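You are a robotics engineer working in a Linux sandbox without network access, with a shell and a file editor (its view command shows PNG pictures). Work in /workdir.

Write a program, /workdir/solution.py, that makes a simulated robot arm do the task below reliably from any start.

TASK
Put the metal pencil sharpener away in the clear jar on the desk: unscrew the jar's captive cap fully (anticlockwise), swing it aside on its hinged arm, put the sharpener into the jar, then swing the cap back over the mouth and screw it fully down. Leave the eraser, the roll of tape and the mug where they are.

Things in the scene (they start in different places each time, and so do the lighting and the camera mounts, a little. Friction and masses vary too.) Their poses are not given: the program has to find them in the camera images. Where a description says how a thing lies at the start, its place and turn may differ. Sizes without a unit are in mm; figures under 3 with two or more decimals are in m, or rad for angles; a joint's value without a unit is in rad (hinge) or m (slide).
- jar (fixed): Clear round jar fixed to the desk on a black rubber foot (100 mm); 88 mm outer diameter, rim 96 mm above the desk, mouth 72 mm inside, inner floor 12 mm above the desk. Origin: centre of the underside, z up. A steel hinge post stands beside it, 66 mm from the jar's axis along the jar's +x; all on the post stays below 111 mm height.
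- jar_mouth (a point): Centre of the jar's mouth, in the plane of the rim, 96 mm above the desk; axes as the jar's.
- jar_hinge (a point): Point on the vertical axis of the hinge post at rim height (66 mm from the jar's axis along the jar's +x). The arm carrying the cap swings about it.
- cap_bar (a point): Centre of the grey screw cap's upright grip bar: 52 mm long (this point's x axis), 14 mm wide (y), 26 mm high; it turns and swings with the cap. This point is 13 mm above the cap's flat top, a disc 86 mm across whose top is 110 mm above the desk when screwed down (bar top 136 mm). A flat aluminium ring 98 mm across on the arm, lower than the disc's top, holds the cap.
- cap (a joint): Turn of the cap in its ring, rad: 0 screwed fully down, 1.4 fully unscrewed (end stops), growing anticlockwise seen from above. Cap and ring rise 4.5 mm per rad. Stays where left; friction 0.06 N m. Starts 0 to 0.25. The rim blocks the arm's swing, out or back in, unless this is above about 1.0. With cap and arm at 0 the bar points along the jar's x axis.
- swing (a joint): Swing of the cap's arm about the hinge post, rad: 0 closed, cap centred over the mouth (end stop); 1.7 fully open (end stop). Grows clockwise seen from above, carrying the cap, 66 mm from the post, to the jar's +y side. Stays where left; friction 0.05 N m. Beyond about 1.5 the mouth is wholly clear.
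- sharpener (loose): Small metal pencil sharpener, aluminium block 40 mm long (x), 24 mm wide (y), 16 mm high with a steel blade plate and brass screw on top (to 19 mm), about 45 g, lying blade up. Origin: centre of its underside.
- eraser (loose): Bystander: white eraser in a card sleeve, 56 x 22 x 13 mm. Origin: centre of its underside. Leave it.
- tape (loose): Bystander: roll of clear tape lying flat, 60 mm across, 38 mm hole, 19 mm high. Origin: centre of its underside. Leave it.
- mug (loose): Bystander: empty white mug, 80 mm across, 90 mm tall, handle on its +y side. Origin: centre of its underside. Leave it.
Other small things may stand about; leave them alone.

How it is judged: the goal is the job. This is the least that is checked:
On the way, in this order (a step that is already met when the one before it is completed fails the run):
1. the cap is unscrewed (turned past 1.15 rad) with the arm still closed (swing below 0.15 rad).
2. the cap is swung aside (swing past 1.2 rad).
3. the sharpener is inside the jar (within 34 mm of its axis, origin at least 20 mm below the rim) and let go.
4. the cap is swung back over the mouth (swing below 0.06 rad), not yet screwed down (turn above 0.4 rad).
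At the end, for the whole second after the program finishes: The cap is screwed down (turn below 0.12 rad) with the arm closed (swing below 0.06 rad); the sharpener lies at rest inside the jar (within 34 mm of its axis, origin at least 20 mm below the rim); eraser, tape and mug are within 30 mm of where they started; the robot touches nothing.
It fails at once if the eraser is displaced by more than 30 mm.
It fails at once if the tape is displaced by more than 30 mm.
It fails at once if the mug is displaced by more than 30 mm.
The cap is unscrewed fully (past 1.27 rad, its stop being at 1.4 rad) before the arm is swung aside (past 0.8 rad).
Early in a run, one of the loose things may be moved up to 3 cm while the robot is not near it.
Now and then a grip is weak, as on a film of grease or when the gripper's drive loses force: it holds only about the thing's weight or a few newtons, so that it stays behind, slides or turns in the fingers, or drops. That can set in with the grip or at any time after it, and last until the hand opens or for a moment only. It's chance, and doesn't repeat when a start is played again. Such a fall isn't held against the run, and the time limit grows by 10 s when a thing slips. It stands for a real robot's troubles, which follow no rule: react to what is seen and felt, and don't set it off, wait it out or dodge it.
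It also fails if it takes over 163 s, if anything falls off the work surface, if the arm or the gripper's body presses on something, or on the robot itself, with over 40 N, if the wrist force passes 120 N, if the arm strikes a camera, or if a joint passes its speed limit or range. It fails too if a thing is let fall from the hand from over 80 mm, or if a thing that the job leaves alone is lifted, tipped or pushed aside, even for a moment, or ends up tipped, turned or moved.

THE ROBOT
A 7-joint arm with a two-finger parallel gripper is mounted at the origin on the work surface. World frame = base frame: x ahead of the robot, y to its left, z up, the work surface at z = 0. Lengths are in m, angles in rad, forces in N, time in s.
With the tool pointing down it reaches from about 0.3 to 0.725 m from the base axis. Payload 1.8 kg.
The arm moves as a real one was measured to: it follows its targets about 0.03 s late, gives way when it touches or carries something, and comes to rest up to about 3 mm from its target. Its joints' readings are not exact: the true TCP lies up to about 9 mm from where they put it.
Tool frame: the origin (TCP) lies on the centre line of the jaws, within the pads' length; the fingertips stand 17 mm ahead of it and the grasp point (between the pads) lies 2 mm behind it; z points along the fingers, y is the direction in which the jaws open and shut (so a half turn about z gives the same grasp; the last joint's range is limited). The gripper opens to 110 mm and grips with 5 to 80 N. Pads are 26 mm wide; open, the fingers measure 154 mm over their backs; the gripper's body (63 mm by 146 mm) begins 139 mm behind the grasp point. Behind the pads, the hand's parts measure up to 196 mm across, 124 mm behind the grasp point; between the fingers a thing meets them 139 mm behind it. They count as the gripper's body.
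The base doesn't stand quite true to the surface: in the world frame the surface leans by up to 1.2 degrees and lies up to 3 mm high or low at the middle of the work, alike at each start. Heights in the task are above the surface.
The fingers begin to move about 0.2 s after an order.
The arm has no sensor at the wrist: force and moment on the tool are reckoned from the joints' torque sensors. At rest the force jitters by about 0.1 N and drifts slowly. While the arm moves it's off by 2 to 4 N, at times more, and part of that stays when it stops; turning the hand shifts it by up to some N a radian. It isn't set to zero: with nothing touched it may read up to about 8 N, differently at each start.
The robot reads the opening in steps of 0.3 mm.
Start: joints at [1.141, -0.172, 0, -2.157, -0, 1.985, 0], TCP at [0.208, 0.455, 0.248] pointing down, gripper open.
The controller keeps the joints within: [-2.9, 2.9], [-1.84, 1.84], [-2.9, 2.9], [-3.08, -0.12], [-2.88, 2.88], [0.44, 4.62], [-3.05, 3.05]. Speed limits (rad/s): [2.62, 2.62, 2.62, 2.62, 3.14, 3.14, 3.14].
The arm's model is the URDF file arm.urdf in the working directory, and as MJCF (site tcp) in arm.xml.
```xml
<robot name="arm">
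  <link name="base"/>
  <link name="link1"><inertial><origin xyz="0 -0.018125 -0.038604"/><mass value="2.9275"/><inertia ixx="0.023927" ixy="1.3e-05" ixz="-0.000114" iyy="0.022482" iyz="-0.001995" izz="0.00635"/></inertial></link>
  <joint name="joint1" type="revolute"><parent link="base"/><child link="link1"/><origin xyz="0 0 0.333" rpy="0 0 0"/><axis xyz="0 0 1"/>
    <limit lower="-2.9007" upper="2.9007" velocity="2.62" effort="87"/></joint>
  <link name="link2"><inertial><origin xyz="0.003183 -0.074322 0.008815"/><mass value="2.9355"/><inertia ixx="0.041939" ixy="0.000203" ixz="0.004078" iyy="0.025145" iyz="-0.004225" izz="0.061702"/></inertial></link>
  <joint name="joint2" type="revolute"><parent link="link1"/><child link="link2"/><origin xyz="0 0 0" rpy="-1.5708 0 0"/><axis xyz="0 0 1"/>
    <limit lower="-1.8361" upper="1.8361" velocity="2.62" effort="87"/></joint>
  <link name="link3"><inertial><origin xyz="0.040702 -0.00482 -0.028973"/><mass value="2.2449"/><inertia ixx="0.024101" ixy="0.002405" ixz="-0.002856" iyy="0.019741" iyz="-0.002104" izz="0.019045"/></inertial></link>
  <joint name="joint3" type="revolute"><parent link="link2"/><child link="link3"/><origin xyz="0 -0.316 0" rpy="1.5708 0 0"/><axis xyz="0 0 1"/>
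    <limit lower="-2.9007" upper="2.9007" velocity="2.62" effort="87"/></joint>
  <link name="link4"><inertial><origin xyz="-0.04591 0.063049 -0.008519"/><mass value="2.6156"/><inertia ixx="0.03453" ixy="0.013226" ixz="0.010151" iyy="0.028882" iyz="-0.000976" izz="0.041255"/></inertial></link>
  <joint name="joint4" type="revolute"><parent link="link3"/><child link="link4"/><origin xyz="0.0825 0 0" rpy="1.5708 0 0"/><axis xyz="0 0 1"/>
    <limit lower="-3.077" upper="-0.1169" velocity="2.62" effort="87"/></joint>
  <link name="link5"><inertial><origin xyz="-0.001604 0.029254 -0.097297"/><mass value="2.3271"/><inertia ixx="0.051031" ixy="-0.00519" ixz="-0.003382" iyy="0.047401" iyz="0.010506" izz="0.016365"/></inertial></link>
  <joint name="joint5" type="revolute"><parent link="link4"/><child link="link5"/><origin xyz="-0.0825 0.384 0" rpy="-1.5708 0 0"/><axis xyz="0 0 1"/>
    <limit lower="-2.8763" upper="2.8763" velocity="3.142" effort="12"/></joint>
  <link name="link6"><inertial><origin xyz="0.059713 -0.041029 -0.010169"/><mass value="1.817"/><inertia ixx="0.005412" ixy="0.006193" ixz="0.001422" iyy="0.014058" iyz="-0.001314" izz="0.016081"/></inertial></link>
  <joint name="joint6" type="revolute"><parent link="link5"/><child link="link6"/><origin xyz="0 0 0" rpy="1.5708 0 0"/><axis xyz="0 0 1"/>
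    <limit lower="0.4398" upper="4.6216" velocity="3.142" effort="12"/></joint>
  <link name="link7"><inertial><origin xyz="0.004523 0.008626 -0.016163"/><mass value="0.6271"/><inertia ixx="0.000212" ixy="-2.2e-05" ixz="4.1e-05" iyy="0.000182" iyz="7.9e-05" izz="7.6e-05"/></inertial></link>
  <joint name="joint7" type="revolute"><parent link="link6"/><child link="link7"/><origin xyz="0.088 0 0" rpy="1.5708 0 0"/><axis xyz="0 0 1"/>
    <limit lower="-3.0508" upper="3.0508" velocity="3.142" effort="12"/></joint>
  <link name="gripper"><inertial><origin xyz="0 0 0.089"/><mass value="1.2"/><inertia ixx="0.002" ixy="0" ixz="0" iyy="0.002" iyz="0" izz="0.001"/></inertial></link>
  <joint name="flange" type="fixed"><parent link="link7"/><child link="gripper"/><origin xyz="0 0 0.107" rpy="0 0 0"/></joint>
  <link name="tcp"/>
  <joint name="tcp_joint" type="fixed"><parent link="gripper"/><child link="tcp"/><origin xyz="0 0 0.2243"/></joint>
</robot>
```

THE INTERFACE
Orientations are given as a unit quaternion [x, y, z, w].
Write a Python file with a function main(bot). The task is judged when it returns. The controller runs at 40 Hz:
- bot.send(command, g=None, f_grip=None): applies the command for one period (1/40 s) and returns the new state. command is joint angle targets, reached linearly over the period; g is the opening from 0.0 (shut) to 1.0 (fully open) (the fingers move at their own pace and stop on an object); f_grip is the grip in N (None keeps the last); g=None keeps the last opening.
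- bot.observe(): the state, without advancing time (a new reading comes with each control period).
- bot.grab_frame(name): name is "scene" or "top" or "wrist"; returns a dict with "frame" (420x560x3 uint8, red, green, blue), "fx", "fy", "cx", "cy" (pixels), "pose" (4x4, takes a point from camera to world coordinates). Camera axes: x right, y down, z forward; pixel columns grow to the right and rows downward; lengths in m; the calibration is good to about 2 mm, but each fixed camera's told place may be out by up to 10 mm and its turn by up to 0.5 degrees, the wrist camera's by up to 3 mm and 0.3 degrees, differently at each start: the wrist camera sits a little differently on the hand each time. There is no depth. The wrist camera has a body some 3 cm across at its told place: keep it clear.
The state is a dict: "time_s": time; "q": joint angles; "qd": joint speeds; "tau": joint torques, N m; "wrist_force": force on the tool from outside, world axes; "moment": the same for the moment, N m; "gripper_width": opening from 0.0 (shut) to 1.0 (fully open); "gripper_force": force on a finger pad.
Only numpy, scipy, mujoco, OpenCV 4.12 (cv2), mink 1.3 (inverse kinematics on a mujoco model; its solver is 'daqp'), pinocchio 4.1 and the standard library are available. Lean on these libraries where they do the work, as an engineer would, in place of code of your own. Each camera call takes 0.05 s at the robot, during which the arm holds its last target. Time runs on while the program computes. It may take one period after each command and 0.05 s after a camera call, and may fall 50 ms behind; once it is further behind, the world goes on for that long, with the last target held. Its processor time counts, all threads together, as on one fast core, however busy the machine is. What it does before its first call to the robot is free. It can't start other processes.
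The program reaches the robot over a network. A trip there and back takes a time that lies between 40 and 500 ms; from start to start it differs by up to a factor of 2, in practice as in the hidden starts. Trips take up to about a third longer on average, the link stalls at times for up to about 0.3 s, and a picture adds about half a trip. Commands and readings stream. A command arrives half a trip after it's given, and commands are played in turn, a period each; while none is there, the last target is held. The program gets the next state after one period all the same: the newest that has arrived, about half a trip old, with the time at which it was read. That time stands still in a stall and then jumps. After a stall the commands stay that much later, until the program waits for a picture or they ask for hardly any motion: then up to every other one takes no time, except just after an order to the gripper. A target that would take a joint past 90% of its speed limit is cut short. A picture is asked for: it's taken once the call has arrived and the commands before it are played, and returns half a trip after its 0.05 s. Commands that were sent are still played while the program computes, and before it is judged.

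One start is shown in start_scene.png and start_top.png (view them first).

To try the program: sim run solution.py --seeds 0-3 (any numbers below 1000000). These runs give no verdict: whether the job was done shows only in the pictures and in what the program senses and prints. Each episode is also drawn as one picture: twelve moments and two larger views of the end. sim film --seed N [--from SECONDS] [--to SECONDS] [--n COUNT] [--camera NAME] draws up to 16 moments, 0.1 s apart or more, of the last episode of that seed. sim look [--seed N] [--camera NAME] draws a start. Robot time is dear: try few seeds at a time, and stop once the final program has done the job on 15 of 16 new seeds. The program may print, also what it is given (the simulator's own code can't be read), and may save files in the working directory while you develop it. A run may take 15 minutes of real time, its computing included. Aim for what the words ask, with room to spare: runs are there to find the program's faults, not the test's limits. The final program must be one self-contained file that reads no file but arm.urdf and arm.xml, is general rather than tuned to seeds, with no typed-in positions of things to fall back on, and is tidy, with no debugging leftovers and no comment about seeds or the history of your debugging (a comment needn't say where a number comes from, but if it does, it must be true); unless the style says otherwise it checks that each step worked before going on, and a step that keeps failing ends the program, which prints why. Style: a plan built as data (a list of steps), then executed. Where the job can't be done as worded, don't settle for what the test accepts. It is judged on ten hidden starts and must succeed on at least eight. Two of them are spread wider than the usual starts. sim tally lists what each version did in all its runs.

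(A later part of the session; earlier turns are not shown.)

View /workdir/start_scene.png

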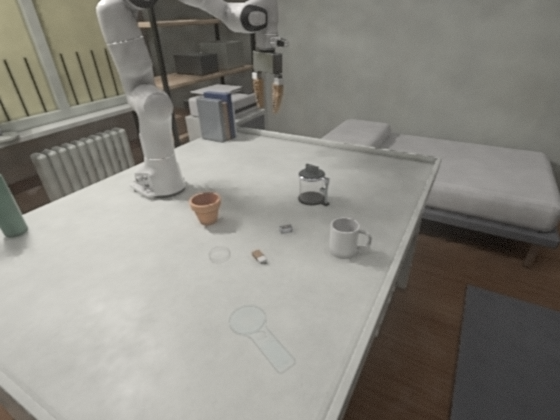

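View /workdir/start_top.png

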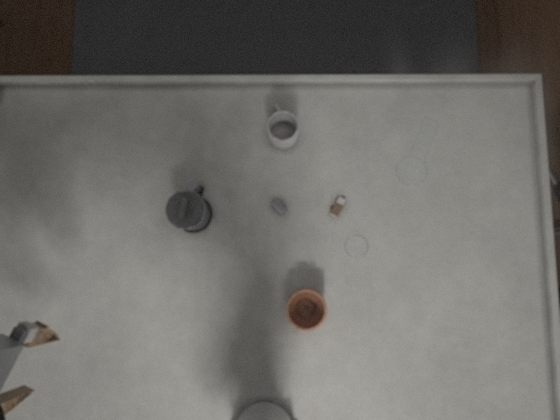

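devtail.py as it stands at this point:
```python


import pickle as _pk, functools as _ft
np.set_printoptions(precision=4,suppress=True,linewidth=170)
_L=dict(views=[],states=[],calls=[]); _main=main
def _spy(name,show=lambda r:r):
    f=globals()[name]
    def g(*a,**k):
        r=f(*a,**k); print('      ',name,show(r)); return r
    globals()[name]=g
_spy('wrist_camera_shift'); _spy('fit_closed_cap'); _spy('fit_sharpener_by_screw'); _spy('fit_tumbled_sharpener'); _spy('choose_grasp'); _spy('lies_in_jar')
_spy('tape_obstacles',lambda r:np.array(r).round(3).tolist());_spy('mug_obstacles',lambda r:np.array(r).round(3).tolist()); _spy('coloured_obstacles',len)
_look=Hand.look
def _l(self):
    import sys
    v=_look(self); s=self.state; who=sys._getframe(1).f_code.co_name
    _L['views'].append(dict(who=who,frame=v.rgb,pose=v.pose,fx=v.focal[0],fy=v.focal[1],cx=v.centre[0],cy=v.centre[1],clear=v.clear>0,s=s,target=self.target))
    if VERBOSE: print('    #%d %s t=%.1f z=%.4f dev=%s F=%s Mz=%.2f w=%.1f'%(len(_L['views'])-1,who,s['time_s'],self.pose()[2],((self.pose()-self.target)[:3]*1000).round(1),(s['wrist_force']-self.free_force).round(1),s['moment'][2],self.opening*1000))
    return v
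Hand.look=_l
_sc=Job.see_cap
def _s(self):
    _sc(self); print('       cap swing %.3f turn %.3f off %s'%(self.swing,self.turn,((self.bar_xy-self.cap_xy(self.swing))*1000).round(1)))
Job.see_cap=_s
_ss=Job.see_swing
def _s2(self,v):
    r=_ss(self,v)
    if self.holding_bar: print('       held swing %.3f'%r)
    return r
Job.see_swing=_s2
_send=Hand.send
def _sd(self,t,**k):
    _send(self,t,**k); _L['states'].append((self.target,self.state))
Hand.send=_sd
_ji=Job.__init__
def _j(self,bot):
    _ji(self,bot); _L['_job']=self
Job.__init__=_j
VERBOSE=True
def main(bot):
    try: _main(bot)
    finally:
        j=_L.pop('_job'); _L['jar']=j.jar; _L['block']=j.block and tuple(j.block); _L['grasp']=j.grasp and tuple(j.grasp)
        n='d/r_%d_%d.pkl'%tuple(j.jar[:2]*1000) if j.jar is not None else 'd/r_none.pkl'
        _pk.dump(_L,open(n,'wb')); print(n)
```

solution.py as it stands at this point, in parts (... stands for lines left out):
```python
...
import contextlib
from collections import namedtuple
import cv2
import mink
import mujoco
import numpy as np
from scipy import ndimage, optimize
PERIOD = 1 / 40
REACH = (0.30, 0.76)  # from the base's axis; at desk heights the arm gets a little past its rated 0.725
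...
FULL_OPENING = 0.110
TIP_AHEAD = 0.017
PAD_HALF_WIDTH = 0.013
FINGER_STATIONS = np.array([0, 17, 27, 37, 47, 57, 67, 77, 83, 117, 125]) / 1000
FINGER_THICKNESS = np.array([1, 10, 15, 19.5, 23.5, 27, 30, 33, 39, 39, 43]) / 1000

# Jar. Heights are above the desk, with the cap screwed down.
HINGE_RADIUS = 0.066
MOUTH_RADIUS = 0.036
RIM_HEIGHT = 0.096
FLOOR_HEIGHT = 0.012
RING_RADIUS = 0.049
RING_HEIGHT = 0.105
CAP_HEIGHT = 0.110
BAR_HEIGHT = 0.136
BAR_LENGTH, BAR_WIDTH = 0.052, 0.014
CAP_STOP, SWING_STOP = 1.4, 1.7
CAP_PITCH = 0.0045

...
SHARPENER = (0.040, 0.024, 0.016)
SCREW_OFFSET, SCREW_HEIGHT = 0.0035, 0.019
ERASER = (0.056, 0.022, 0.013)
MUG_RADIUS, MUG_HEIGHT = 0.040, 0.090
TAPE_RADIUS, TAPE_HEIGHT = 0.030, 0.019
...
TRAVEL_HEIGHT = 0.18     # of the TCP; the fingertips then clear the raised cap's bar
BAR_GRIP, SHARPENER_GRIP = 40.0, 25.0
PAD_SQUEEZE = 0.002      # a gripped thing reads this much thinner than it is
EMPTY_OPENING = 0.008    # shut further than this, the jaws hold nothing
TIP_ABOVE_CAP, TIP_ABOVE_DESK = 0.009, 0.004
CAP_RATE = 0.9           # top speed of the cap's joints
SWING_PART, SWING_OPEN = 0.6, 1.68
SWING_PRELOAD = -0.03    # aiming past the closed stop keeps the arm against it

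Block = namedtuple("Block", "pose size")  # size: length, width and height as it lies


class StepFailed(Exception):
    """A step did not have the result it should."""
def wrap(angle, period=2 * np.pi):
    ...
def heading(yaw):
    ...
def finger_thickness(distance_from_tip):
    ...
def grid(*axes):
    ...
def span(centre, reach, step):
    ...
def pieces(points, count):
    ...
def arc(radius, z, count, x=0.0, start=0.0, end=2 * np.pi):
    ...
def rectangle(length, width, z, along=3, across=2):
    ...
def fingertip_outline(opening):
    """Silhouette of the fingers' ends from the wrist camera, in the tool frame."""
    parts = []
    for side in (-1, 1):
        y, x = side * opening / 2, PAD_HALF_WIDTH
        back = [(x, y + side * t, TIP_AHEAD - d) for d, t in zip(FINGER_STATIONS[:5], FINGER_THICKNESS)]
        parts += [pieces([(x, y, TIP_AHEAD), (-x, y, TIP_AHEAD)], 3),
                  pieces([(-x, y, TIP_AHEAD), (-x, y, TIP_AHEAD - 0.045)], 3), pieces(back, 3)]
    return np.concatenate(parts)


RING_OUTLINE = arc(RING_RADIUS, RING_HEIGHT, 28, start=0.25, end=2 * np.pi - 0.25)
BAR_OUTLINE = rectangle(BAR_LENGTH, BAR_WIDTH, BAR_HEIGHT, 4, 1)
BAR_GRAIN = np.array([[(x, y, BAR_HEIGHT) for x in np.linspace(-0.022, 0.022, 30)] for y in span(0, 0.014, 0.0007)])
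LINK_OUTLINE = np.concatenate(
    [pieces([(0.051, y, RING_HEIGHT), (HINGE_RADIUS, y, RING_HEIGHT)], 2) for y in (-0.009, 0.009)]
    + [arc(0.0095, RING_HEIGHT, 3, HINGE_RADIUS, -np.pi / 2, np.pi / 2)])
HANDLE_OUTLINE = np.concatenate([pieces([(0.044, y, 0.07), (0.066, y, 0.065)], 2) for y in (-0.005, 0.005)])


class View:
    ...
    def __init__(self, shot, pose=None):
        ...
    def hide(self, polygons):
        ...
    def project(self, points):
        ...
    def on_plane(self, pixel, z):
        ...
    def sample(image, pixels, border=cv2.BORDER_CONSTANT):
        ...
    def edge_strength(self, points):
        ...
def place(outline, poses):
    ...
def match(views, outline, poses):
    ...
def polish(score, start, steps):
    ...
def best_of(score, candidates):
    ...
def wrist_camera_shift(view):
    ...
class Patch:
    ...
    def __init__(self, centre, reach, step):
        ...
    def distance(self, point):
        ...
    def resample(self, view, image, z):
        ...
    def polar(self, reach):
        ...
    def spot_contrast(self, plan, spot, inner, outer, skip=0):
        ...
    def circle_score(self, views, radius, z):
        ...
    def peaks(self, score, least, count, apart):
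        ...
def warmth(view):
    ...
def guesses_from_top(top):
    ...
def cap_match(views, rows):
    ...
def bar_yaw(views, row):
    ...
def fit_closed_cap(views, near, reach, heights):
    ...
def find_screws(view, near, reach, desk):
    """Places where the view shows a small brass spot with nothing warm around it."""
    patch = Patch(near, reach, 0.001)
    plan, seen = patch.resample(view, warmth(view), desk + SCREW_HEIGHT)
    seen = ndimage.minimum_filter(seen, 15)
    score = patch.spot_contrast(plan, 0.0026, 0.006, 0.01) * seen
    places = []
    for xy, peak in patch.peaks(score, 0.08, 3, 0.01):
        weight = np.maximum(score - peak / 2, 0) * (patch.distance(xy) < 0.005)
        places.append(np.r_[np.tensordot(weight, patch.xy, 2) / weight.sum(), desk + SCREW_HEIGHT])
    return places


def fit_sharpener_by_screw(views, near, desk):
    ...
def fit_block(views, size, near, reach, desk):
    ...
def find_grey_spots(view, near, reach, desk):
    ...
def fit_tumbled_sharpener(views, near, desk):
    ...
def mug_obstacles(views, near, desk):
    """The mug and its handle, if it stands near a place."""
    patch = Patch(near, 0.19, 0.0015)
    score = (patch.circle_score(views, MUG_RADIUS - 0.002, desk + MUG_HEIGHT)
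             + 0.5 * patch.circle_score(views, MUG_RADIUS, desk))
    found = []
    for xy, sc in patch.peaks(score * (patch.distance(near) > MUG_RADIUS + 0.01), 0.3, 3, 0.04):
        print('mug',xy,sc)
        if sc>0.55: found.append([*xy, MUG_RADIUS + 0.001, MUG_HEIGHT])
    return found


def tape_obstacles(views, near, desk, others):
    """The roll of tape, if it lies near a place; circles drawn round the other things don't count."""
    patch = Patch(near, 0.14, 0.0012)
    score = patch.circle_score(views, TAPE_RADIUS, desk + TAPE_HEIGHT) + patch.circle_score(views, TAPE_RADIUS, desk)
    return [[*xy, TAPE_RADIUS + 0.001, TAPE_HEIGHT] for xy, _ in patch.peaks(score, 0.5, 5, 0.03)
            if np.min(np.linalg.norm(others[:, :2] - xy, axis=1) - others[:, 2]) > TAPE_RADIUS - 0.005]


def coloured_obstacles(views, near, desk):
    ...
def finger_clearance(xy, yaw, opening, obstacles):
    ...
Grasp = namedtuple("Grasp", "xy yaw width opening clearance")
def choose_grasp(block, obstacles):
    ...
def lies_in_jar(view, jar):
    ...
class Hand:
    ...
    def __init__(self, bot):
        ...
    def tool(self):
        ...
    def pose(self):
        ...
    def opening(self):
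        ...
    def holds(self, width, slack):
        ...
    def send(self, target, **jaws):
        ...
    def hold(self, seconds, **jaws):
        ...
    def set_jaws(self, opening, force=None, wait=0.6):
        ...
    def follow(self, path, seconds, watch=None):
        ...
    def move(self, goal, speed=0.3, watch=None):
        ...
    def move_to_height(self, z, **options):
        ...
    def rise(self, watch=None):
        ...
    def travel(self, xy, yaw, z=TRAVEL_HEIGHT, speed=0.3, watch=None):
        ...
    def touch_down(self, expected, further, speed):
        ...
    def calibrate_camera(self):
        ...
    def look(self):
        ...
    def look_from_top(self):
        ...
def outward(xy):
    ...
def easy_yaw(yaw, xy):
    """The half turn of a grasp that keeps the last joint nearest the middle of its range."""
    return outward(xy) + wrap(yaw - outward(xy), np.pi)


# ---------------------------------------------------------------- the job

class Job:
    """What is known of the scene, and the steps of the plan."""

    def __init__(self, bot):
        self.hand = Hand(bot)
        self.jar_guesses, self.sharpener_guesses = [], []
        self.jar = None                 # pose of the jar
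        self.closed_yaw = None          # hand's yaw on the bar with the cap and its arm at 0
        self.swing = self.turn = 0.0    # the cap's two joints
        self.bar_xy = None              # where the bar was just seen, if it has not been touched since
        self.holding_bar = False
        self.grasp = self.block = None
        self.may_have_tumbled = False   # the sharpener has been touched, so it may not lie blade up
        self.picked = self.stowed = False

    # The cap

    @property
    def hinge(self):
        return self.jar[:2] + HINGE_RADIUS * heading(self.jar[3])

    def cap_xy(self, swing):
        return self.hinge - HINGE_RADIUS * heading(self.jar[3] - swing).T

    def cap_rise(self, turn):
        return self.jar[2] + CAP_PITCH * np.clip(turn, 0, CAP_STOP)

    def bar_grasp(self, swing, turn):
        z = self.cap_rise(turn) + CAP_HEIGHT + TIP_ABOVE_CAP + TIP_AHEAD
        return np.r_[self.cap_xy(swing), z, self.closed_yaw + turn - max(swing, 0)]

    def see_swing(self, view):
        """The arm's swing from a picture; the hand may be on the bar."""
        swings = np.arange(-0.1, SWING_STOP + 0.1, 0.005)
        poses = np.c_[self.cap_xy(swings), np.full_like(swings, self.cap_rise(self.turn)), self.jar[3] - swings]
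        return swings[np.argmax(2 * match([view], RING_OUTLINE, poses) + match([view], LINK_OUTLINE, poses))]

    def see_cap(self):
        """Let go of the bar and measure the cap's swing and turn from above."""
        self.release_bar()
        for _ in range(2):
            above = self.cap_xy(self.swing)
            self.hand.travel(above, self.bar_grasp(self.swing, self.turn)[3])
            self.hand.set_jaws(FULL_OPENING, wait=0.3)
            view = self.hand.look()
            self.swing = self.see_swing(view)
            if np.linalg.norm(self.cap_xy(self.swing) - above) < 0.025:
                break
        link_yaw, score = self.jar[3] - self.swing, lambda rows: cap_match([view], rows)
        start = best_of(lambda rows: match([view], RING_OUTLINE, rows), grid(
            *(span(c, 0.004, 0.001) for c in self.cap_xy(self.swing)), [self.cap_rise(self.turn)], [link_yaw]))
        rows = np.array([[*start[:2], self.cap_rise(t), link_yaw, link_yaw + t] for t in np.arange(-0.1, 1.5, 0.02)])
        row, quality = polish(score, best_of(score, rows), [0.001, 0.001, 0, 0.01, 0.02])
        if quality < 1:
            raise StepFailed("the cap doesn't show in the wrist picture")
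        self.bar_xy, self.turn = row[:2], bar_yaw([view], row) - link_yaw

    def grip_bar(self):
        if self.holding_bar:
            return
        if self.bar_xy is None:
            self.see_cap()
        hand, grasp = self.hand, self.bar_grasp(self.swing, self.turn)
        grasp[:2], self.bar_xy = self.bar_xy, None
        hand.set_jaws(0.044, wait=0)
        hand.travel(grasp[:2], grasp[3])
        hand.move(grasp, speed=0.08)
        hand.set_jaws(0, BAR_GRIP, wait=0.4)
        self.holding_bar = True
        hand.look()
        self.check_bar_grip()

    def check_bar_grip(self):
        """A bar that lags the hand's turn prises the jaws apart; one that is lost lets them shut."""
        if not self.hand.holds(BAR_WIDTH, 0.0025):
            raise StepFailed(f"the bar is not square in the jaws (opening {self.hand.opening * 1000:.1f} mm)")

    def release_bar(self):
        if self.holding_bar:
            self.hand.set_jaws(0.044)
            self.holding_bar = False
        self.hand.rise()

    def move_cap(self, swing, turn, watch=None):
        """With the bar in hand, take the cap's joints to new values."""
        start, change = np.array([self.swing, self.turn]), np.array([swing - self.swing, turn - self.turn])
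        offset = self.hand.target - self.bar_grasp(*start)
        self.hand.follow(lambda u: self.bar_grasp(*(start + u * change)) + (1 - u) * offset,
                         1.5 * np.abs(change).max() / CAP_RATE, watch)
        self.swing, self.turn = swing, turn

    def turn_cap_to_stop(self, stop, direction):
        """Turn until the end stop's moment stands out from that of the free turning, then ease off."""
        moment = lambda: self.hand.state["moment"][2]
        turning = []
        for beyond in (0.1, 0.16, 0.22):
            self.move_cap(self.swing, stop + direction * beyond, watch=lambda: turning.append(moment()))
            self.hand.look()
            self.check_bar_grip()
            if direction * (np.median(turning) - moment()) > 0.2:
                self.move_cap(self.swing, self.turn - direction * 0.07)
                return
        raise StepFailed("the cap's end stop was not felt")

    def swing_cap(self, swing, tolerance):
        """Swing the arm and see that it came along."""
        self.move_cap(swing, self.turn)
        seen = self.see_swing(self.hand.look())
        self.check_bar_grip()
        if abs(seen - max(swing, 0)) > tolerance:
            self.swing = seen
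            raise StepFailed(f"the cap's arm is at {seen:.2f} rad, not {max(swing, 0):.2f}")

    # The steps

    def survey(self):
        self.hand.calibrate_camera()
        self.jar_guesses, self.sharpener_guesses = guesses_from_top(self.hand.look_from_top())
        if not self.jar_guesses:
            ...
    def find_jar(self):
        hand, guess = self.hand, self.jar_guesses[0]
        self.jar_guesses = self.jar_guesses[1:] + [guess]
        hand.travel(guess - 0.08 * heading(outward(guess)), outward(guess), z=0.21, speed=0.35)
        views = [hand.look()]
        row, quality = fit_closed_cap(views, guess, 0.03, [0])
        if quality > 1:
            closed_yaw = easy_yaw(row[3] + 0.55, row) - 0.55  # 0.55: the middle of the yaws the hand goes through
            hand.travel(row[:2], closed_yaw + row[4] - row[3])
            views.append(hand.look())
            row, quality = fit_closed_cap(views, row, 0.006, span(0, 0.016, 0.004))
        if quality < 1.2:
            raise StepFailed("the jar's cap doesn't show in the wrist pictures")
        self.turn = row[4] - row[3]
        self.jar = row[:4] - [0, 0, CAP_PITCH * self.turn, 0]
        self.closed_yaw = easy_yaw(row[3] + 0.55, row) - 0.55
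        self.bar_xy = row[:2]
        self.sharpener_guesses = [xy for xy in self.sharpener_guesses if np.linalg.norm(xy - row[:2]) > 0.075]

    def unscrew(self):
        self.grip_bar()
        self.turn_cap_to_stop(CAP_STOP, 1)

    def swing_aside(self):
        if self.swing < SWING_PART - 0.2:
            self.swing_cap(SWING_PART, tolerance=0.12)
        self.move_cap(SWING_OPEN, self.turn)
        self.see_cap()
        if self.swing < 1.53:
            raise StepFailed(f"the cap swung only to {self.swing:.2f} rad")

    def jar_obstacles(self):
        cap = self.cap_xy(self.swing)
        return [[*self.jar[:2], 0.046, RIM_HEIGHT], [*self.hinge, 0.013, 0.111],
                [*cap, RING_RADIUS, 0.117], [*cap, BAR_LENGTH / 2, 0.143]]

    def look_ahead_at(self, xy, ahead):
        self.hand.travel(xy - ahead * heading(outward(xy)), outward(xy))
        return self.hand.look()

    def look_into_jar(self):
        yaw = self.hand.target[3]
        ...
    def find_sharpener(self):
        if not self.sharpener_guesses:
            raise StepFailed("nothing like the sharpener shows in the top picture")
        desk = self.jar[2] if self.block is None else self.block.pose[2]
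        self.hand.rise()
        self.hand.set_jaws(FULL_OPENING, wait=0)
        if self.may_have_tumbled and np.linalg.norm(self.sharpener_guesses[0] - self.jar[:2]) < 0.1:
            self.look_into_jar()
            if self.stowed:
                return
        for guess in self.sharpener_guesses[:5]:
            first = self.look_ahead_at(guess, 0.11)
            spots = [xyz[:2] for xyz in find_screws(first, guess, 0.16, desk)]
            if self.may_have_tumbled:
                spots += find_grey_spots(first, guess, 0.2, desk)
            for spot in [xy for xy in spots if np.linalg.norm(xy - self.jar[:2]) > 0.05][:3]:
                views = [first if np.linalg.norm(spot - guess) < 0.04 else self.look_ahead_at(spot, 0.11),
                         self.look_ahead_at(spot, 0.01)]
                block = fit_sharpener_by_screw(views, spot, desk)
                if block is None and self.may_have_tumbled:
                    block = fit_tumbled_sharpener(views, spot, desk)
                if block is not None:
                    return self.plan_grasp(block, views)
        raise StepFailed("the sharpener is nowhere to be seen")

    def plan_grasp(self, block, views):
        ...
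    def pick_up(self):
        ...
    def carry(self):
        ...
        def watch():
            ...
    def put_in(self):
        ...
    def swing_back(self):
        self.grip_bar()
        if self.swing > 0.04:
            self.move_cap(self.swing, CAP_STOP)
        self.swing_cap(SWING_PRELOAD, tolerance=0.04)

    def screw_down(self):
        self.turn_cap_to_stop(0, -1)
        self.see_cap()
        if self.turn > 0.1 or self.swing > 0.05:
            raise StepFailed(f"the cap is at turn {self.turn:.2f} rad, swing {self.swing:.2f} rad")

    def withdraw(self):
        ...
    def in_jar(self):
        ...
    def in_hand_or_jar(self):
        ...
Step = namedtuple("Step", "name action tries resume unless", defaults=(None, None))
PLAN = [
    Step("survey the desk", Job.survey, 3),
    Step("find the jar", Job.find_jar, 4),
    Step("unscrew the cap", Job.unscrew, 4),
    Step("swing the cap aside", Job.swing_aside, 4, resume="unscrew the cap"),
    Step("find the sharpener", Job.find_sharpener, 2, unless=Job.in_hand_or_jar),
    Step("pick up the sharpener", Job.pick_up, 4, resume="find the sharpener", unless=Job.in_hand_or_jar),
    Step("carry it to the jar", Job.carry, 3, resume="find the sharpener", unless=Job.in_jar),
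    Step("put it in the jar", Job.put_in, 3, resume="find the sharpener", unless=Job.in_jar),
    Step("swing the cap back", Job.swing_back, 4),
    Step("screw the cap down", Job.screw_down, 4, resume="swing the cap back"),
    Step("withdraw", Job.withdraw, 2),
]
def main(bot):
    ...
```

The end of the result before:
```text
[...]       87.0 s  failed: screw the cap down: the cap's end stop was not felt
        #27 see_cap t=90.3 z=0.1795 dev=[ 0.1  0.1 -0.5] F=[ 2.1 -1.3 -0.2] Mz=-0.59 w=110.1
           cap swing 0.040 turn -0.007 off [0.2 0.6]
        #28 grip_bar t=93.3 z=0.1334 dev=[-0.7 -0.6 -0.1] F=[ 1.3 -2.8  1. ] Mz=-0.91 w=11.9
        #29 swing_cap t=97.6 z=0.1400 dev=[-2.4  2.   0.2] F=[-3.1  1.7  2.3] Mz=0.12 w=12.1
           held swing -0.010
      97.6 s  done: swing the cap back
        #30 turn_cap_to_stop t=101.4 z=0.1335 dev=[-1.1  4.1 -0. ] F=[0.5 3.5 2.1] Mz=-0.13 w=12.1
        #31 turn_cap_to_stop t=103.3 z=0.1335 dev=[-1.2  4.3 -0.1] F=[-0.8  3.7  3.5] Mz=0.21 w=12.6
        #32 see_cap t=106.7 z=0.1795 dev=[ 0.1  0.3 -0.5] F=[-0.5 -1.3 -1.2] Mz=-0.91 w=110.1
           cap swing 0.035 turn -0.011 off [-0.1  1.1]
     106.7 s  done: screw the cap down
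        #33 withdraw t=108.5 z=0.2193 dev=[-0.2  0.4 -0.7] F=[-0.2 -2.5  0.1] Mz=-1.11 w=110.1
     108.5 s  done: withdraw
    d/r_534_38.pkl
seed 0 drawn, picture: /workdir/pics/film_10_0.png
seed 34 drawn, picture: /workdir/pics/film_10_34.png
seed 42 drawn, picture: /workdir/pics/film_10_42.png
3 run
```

```bash
cd /workdir; cat > util.py <<'E'
from solution import *; import pickle,glob
np.set_printoptions(precision=4,suppress=True,linewidth=170)
def V(d):
    v=View(d); v.clear=d['clear'].astype(np.float32); v.slopes=[s*v.clear[...,None] for s in v.slopes]; return v
E
cat > t9.py <<'E'
from util import *
for fn in sorted(glob.glob('d/r_*')):
    L=pickle.load(open(fn,'rb')); j=L['jar']; desk=0.0046+0.026*(j[0]-0.504); vs=[V(d) for d in L['views'][:2]]
    t=L['views'][2]['target']; turn=t[3]-j[3]; desk+=0.0045*turn
    print(fn,j,desk)
    best=None
    for z0 in (-.008,-.002,.004):
      for r0 in (.048,.0495):
        r=polish(lambda p:match(vs,arc(p[0,3],RING_HEIGHT,28,start=.25,end=6.03),np.r_[p[0,:3],j[3]]),[j[0],j[1],desk+z0,r0],[.001,.001,.002,.0005])
        if best is None or r[1]>best[1]: best=r
    p=best[0]; print('  ring',(p[:2]-j[:2])*1000,'h',round(p[2]-desk+RING_HEIGHT,4),'r',p[3].round(4))
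    for name,O,yaw,H in (('bar',BAR_OUTLINE,t[3],BAR_HEIGHT),('link',LINK_OUTLINE,j[3],RING_HEIGHT)):
        sc=lambda p:match(vs,O,p); q,s=polish(sc,best_of(sc,grid(span(p[0],.003,.001),span(p[1],.002,.001),span(desk,.012,.002),[yaw])),[.001,.001,.002,.02*(name=='bar')])
        print('  ',name,(q[:2]-p[:2])*1000,'h',round(q[2]-desk+H,4),round(s,2))
    print('  tau7',[(d['who'][:5],round(float(d['s']['tau'][6]),2)) for d in L['views'] if d['who'] in('grip_bar','turn_cap_to_stop','swing_cap','see_cap')])
    for k,d in enumerate(L['views']):
        if d['who']=='look_ahead_at' and fn.endswith('134.pkl') or (d['who']=='look_ahead_at' and L['views'][k-1]['who']=='see_cap'):
            v=V(d); p=Patch(d['target'][:2]+[.08,0],.2,.001); plan,seen=p.resample(v,warmth(v),.025); seen=ndimage.minimum_filter(seen,15)
            a=p.spot_contrast(plan,.0026,.006,.01)*seen; 
            r,ang=p.polar(.01); ring=np.maximum(0,cv2.dilate(cv2.GaussianBlur(plan,(0,0),1.2),((r>.007)&(r<.014)).astype(np.uint8)))
            b=(cv2.blur(plan,(4,4))-ring)*seen
            print('   ',k,[(x.round(3).tolist(),round(float(s),2)) for x,s in p.peaks(a,.05,4,.01)],'|',[(x.round(3).tolist(),round(float(s),2)) for x,s in p.peaks(b,.03,4,.01)])
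L=pickle.load(open('d/r_534_38.pkl','rb'))
print(' '.join('%.2f:%.2f'%(s['q'][6],s['tau'][6]) for t,s in L['states'][::4] if 10<s['time_s']<19 or 80<s['time_s']<87))
I=[]
for fn,ks in (('568_134',(13,14)),('533_149',(6,7)),('534_38',(15,16))):
    L=pickle.load(open(f'd/r_{fn}.pkl','rb')); I.append(np.hstack([cv2.resize(L['views'][k]['frame'][:280,:,::-1],None,fx=1.6,fy=1.6,interpolation=cv2.INTER_CUBIC) for k in ks]))
cv2.imwrite('m.png',np.clip(np.vstack(I)*1.4,0,255).astype(np.uint8))
E
python t9.py
```

View /workdir/m.png

```text
d/r_533_149.pkl [ 0.5332  0.1493 -0.0006  0.1226] 0.006146704701453875
  ring [ 1.7062 -1.0522] h 0.1049 r 0.0474
   bar [-2.6678  1.4754] h 0.1261 1.83
   link [-2.0245  0.9186] h 0.1022 2.19
  tau7 [('grip_', 0.46), ('turn_', -0.74), ('swing', 0.4), ('see_c', 0.62), ('grip_', 0.42), ('swing', -0.07), ('see_c', -0.1), ('grip_', 0.12), ('swing', -0.19), ('see_c', -0.07), ('grip_', 0.07), ('swing', -0.27), ('see_c', -0.23), ('grip_', 0.05), ('swing', -0.38)]
    6 [([0.657, -0.149], 0.3)] | [([0.658, -0.149], 0.29)]
d/r_534_38.pkl [ 0.5341  0.0385 -0.0025  0.1939] 0.005422262527786382
  ring [ 0.3202 -0.2033] h 0.0981 r 0.0487
   bar [-3.7568 -0.1111] h 0.1366 1.84
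   link [-0.4737 -1.02  ] h 0.1057 1.95
  tau7 [('grip_', -0.84), ('turn_', -1.05), ('turn_', -1.05), ('turn_', -1.25), ('see_c', 0.32), ('grip_', -0.01), ('turn_', -0.71), ('swing', -0.47), ('see_c', -0.14), ('grip_', -0.08), ('turn_', -0.29), ('turn_', -0.56), ('see_c', -0.99), ('grip_', -0.81), ('swing', 0.06), ('turn_', -0.48), ('turn_', 0.05), ('turn_', 0.4), ('see_c', -0.68), ('grip_', -0.93), ('swing', -0.04), ('turn_', 0.06), ('turn_', 0.39), ('see_c', -1.01)]
    15 [([0.616, -0.152], 0.25)] | [([0.616, -0.151], 0.21)]
d/r_553_177.pkl [ 0.5533  0.1775 -0.0004 -0.3574] 0.006610109616465452
  ring [0.2213 0.0099] h 0.1 r 0.0487
   bar [-3.0317 -0.0698] h 0.1331 1.82
   link [ 2.4706 -2.1485] h 0.0917 1.84
  tau7 [('grip_', -0.14), ('turn_', -0.97), ('see_c', 0.08), ('see_c', 0.07), ('grip_', 0.19), ('turn_', 0.42), ('see_c', -0.21)]
    5 [([0.583, -0.138], 0.33), ([0.35, -0.11], 0.18)] | [([0.583, -0.138], 0.31), ([0.35, -0.11], 0.12)]
d/r_554_252.pkl [0.5545 0.2526 0.0026 0.4076] 0.006604822567557088
  ring [-0.0484 -0.4184] h 0.1027 r 0.0485
   bar [-2.5133  0.3269] h 0.1324 2.01
   link [0.6162 0.6297] h 0.1053 2.09
  tau7 [('grip_', -0.36), ('turn_', -0.95), ('see_c', -0.11), ('see_c', -0.27), ('grip_', -0.11), ('turn_', 0.15), ('see_c', -0.48)]
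    5 [([0.501, -0.151], 0.23), ([0.24, -0.074], 0.15), ([0.323, -0.126], 0.1), ([0.272, -0.074], 0.09)] | [([0.501, -0.151], 0.22), ([0.24, -0.074], 0.11), ([0.241, -0.074], 0.11), ([0.284, -0.128], 0.08)]
d/r_568_134.pkl [ 0.5689  0.1345 -0.0036 -0.4356] 0.007241168616541783
  ring [0.338  0.2945] h 0.0982 r 0.0483
   bar [-2.9352 -1.066 ] h 0.1393 2.16
   link [ 2.3465 -0.8587] h 0.0886 1.95
  tau7 [('grip_', -0.37), ('turn_', -1.06), ('swing', -0.14), ('see_c', -0.19), ('grip_', -0.24), ('swing', -0.42), ('turn_', 0.54), ('see_c', -0.26), ('grip_', -0.1), ('swing', -0.32), ('turn_', 0.54), ('see_c', -0.24), ('grip_', -0.17), ('swing', -0.34), ('turn_', 0.48), ('see_c', -0.29), ('grip_', -0.12), ('swing', -0.37), ('turn_', 0.48), ('see_c', -0.25)]
    6 [([0.292, -0.126], 0.29), ([0.325, -0.111], 0.19), ([0.254, -0.092], 0.15), ([0.309, -0.114], 0.14)] | [([0.294, -0.126], 0.15), ([0.332, -0.099], 0.12), ([0.31, -0.113], 0.1), ([0.255, -0.091], 0.07)]
    7 [([0.307, -0.134], 0.2), ([0.324, -0.092], 0.17), ([0.295, -0.081], 0.11), ([0.286, -0.111], 0.1)] | [([0.308, -0.133], 0.09), ([0.259, -0.121], 0.04), ([0.33, -0.118], 0.04), ([0.287, -0.109], 0.03)]
    8 [([0.307, -0.133], 0.33), ([0.323, -0.089], 0.17), ([0.322, -0.128], 0.13), ([0.321, -0.115], 0.13)] | [([0.308, -0.133], 0.12), ([0.29, -0.103], 0.1), ([0.322, -0.128], 0.04)]
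    9 [([0.308, -0.133], 0.19), ([0.316, -0.085], 0.17), ([0.332, -0.107], 0.16), ([0.33, -0.119], 0.13)] | [([0.309, -0.132], 0.12), ([0.331, -0.118], 0.07), ([0.292, -0.12], 0.06), ([0.286, -0.107], 0.06)]
    10 [([0.333, -0.107], 0.21), ([0.325, -0.126], 0.17), ([0.31, -0.085], 0.16), ([0.286, -0.072], 0.14)] | [([0.313, -0.084], 0.09), ([0.288, -0.072], 0.07), ([0.246, -0.108], 0.06), ([0.325, -0.126], 0.06)]
    11 [([0.318, -0.086], 0.16), ([0.324, -0.126], 0.16), ([0.309, -0.132], 0.15), ([0.292, -0.095], 0.14)] | [([0.331, -0.1], 0.07), ([0.274, -0.091], 0.05), ([0.293, -0.094], 0.05), ([0.319, -0.084], 0.05)]
    12 [([0.332, -0.11], 0.18), ([0.319, -0.128], 0.18), ([0.32, -0.089], 0.14), ([0.281, -0.105], 0.1)] | [([0.32, -0.127], 0.05), ([0.333, -0.109], 0.04), ([0.282, -0.145], 0.04)]
    13 [([0.713, -0.085], 0.25)] | [([0.714, -0.084], 0.23), ([0.639, 0.09], 0.04)]
    14 [([0.713, -0.085], 0.26)] | [([0.713, -0.085], 0.24)]
-0.13:-0.74 -0.13:-0.70 -0.13:-0.81 -0.13:-0.78 -0.13:-0.81 -0.13:-0.84 -0.13:-0.82 -0.13:-0.83 -0.13:-0.83 -0.13:-0.83 -0.13:-0.97 -0.14:-1.32 -0.15:-1.15 -0.17:-1.12 -0.21:-1.04 -0.24:-1.04 -0.30:-0.98 -0.36:-0.94 -0.49:-0.99 -0.55:-0.86 -0.57:-0.81 -0.65:-0.71 -0.74:-0.69 -0.84:-0.24 -0.89:-0.57 -0.98:-0.60 -1.04:-0.76 -1.08:-0.67 -1.17:-0.52 -1.32:-0.11 -1.39:-0.18 -1.45:-0.44 -1.50:-0.48 -1.53:-0.68 -1.61:-1.05 -1.61:-1.05 -1.61:-1.05 -1.61:-1.05 -1.61:-1.04 -1.61:-1.04 -1.61:-1.04 -1.62:-1.12 -1.64:-1.07 -1.67:-1.05 -1.67:-1.04 -1.67:-1.05 -1.67:-1.04 -1.67:-1.04 -1.67:-1.04 -1.67:-1.09 -1.69:-1.08 -1.71:-1.17 -1.52:0.07 -1.52:0.05 -1.52:0.06 -1.52:0.44 -1.50:0.44 -1.47:0.57 -1.43:0.41 -1.38:0.47 -1.35:0.41 -1.29:0.53 -1.20:0.17 -1.12:0.23 -1.04:0.08 -0.90:-0.02 -0.83:-0.01 -0.75:-0.02 -0.66:0.07 -0.62:-0.10 -0.53:-0.40 -0.46:-0.40 -0.31:-0.66 -0.26:-0.70 -0.22:-0.69 -0.15:-0.74 -0.09:-0.48 -0.06:-0.54 -0.03:-0.49 -0.03:-0.48 -0.03:-0.47 -0.03:-0.48 -0.03:-0.48 -0.03:-0.48 -0.03:-0.44 -0.01:-0.30 0.01:-0.12 0.02:0.07 0.02:0.06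 0.02:0.06 0.02:0.06 0.02:0.06 0.02:0.06 0.02:0.07 0.02:0.16 0.08:0.40
```

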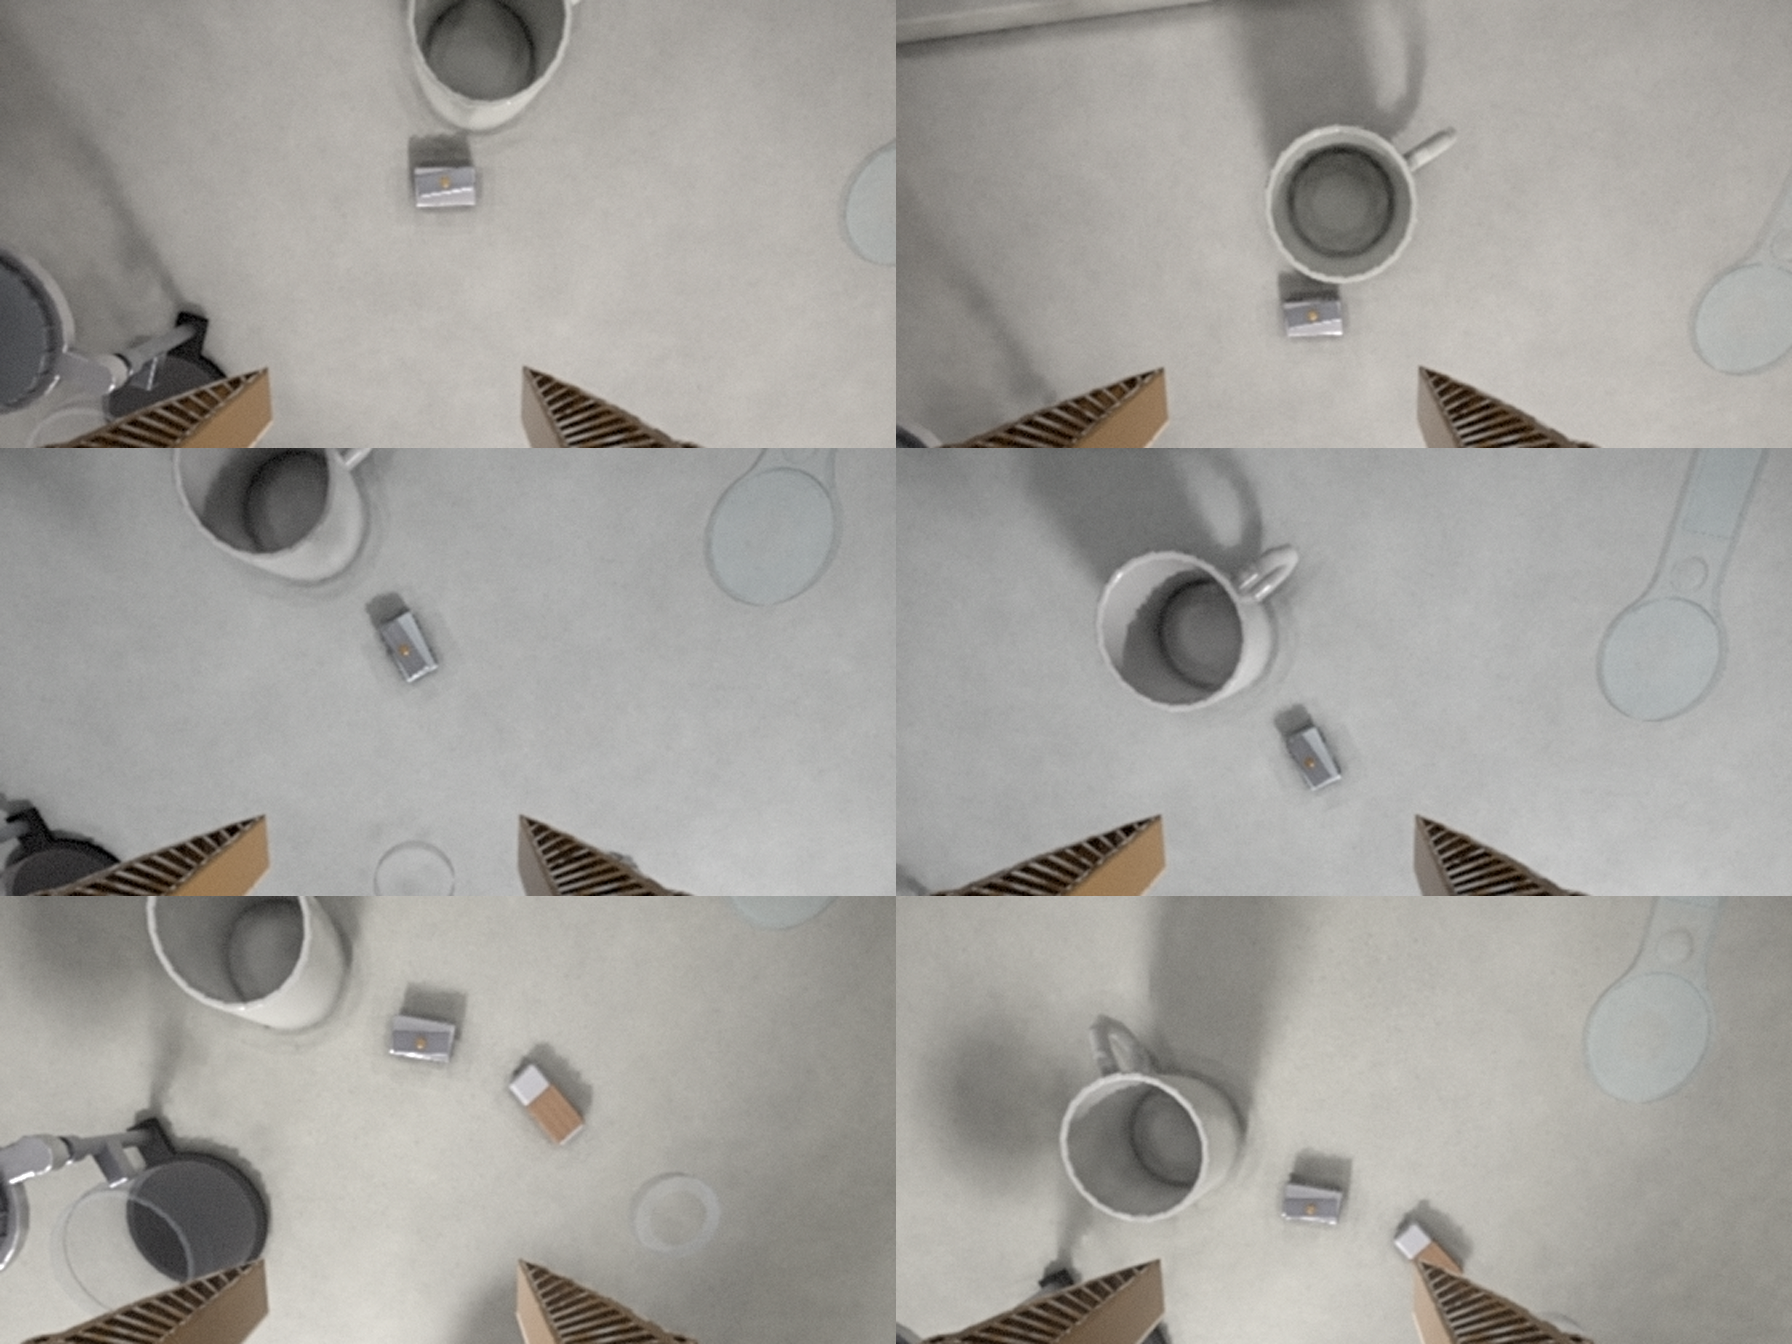

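```bash
cd /workdir; cat > ed.py <<'E'
s=open('solution.py').read()
def rep(a,b):
    global s
    assert s.count(a)==1,(s.count(a),a); s=s.replace(a,b)
def between(a,b,new):
    global s
    i=s.index(a); j=s.index(b,i); s=s[:i]+new+s[j:]
def save(): open('solution.py','w').write(s)
E
python - <<'E'
exec(open('ed.py').read())
rep("RING_HEIGHT = 0.105","RING_HEIGHT, LINK_HEIGHT = 0.100, 0.104  # the link joins the ring to the post")
rep("[pieces([(0.051, y, RING_HEIGHT), (HINGE_RADIUS, y, RING_HEIGHT)], 2)","[pieces([(0.051, y, LINK_HEIGHT), (HINGE_RADIUS, y, LINK_HEIGHT)], 2)")
rep("arc(0.0095, RING_HEIGHT","arc(0.0095, LINK_HEIGHT")
rep("RING_OUTLINE = arc(RING_RADIUS,","RING_OUTLINE = arc(RING_RADIUS - 0.0004,")
rep("views, guess, 0.03, [0])","views, guess, 0.03, [0.003])")
rep("""    seen = ndimage.minimum_filter(seen, 15)
    score = patch.spot_contrast(plan, 0.0026, 0.006, 0.01) * seen
""","""    r, _ = patch.polar(0.012)
    warm_around = cv2.dilate(cv2.blur(plan, (5, 5)), ((r > 0.008) & (r < 0.012)).astype(np.uint8))
    score = patch.spot_contrast(plan, 0.0026, 0.006, 0.01) * ndimage.minimum_filter(seen, 15)
""")
rep("patch.peaks(score, 0.08, 3, 0.01):","patch.peaks(score * (warm_around < 0.14), 0.09, 3, 0.01):")
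between("    for xy, sc in patch.peaks(score * (patch","def tape_obstacles",'''    for xy, _ in patch.peaks(score * (patch.distance(near) > MUG_RADIUS + 0.01), 0.6, 2, 0.04):
        yaws = np.arange(-np.pi, np.pi, 0.03)
        yaws = yaws[np.linalg.norm(xy + 0.056 * heading(yaws).T - near, axis=1) > 0.035]  # not over the sharpener
        yaw = best_of(lambda rows: match(views, HANDLE_OUTLINE, rows), grid(*xy[:, None], [desk], yaws))[3]
        found.append([*xy, MUG_RADIUS + 0.001, MUG_HEIGHT])
        found += [[*(xy + r * heading(yaw)), 0.008, 0.078] for r in (0.05, 0.064)]
    return found


''')
between("    def turn_cap_to_stop(","    # The steps",'''    def turn_cap_to_stop(self, stop, direction, swing):
        """Turn until the end stop is felt in the last joint, then ease off.

        That joint's torque reading drifts with its angle, so it is compared with the reading just short of the stop.
        """
        hand, trace = self.hand, []
        note = lambda: trace.append((hand.state["q"][6], hand.state["tau"][6]))
        free = None
        for beyond in (0.1, 0.15, 0.2):
            self.move_cap(swing, stop + direction * beyond, watch=note)
            hand.look()
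            self.check_bar_grip()
            if free is None:
                before = [torque for angle, torque in trace if 0.14 < abs(angle - hand.state["q"][6]) < 0.4]
                free = np.median(before) if before else trace[0][1]
            if direction * (free - hand.state["tau"][6]) > 0.25:
                self.move_cap(swing, self.turn - direction * 0.08)
                return
        raise StepFailed("the cap's end stop was not felt")

    def swing_cap(self, swing, least, most):
        """Swing the arm and see that it came along."""
        self.move_cap(swing, self.turn)
        seen = self.see_swing(self.hand.look())
        self.check_bar_grip()
        if not least < seen < most:
            self.swing = seen
            raise StepFailed(f"the cap's arm is at {seen:.2f} rad, not {max(swing, 0):.2f}")

''')
rep("self.turn_cap_to_stop(CAP_STOP, 1)","self.turn_cap_to_stop(CAP_STOP, 1, self.swing)")
rep("self.turn_cap_to_stop(0, -1)","self.turn_cap_to_stop(0, -1, SWING_HELD_SHUT)")
rep("self.swing_cap(SWING_PART, tolerance=0.12)","self.swing_cap(SWING_PART, SWING_PART - 0.22, SWING_PART + 0.15)")
rep("self.swing_cap(SWING_PRELOAD, tolerance=0.04)","self.swing_cap(SWING_SHUT, -np.inf, 0.04)")
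rep("if self.swing > 0.04:\n","if self.swing > 0.1:\n")
rep("SWING_PRELOAD = -0.03    # aiming past the closed stop keeps the arm against it","""SWING_SHUT = -0.05       # aiming past the closed stop presses the cap's arm against it
SWING_HELD_SHUT = -0.11  # harder while screwing down, which tends to swing it open""")
rep("self.swing > 0.05:","self.swing > 0.04:")
rep("""        self.release_bar()
        for _ in range(2):""","""        self.release_bar()
        self.swing = max(self.swing, 0)
        for _ in range(2):""")
save()
d=open('devtail.py').read().replace("Mz=%.2f","t7=%.2f").replace("s['moment'][2]","s['tau'][6]"); open('devtail.py','w').write(d)
E
cat > t10.py <<'E'
from util import *
for fn in sorted(glob.glob('d/r_*')):
    L=pickle.load(open(fn,'rb')); j=L['jar']; vs=[V(d) for d in L['views'][:2]]
    row,q=fit_closed_cap(vs,j,.006,span(0,.016,.004)); desk=0.0046+0.026*(j[0]-0.504); turn=row[4]-row[3]
    print(fn,row,round(q,2),'zerr',round(row[2]-.0045*turn-desk,4))
    job=Job.__new__(Job); job.jar=row[:4]-[0,0,.0045*turn,0]; o=[]
    for d in L['views']:
        if d['who'] in('swing_cap','see_cap','turn_cap_to_stop'):
            job.turn=np.clip(d['target'][3]-j[3],0,1.4) if np.linalg.norm(d['target'][:2]-j[:2])<.02 else 1.4; o.append((d['who'][:3],round(float(job.see_swing(V(d))),3)))
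    print('  ',o)
    ks=[k for k,d in enumerate(L['views']) if d['who']=='look_ahead_at']
    print('  ',[len(find_screws(V(L['views'][k]),L['views'][k]['target'][:2]+[.08,0],.16,0.005)) for k in ks])
    vs=[V(L['views'][k]) for k in ks[-2:]]; b=L['block'][0]; m=np.array(mug_obstacles(vs,b[:2],b[2]))
    if len(m): print('   mug',m[0],'handle',np.arctan2(*(m[1]-m[0])[1::-1])-np.arctan2(b[1],b[0]), np.sort(match(vs,HANDLE_OUTLINE,grid(m[0,:1],m[0,1:2],[b[2]],np.arange(0,6.28,.1))))[::-1][:8])
E
python t10.py
```

```text
d/r_533_149.pkl [0.5336 0.1489 0.0066 0.1237 0.2897] 1.93 zerr 0.0005
   [('tur', -0.04), ('swi', 0.52), ('see', 1.6), ('swi', -0.03), ('see', 0.035), ('swi', -0.035), ('see', 0.04), ('swi', -0.02), ('see', 0.04), ('swi', -0.02)]
   [1, 1]
   mug [ 0.7534 -0.1048  0.041   0.09  ] handle -0.9653674310825227 [0.9151 0.7818 0.7256 0.6832 0.5964 0.5843 0.4752 0.4431]
d/r_534_38.pkl [0.5345 0.0385 0.0041 0.182  0.2154] 1.85 zerr -0.0015
   [('tur', -0.01), ('tur', -0.015), ('tur', 0.14), ('see', 0.005), ('tur', -0.005), ('swi', 0.55), ('see', 0.545), ('tur', 0.45), ('tur', 0.41), ('see', 1.585), ('swi', 0.0), ('tur', 0.045), ('tur', 0.05), ('tur', 0.05), ('see', 0.035), ('swi', 0.0), ('tur', 0.045), ('tur', 0.05), ('see', 0.035)]
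   [1, 1]
   mug [ 0.6831 -0.0742  0.041   0.09  ] handle 0.3697187074472783 [0.7162 0.6433 0.6102 0.5346 0.4935 0.4818 0.4599 0.4517]
d/r_553_177.pkl [ 0.5535  0.177   0.0082 -0.3593 -0.2168] 1.98 zerr 0.0017
   [('tur', -0.06), ('see', 1.59), ('see', 1.595), ('tur', 0.015), ('see', 0.0)]
   [1, 1]
d/r_554_252.pkl [0.5542 0.2525 0.0088 0.4035 0.4619] 2.16 zerr 0.0026
   [('tur', 0.025), ('see', 1.615), ('see', 1.615), ('tur', 0.0), ('see', -0.01)]
   [1, 1]
   mug [ 0.3209 -0.1108  0.041   0.09  ] handle -0.4171061690399996 [0.8115 0.79   0.6625 0.6614 0.66   0.6299 0.5743 0.5586]
d/r_568_134.pkl [ 0.569   0.1343  0.0038 -0.4361 -0.2257] 1.85 zerr -0.0035
   [('tur', -0.045), ('swi', 0.525), ('see', 1.595), ('swi', 0.005), ('tur', 0.04), ('see', 0.06), ('swi', -0.005), ('tur', 0.025), ('see', 0.06), ('swi', -0.005), ('tur', 0.045), ('see', 0.055), ('swi', -0.005), ('tur', 0.045), ('see', 0.055)]
   [0, 0, 0, 1, 0, 0, 0, 1, 1]
   mug [ 0.7841 -0.1136  0.041   0.09  ] handle -1.0424487451329718 [0.9384 0.9253 0.8304 0.7224 0.6563 0.6347 0.6116 0.5912]
```

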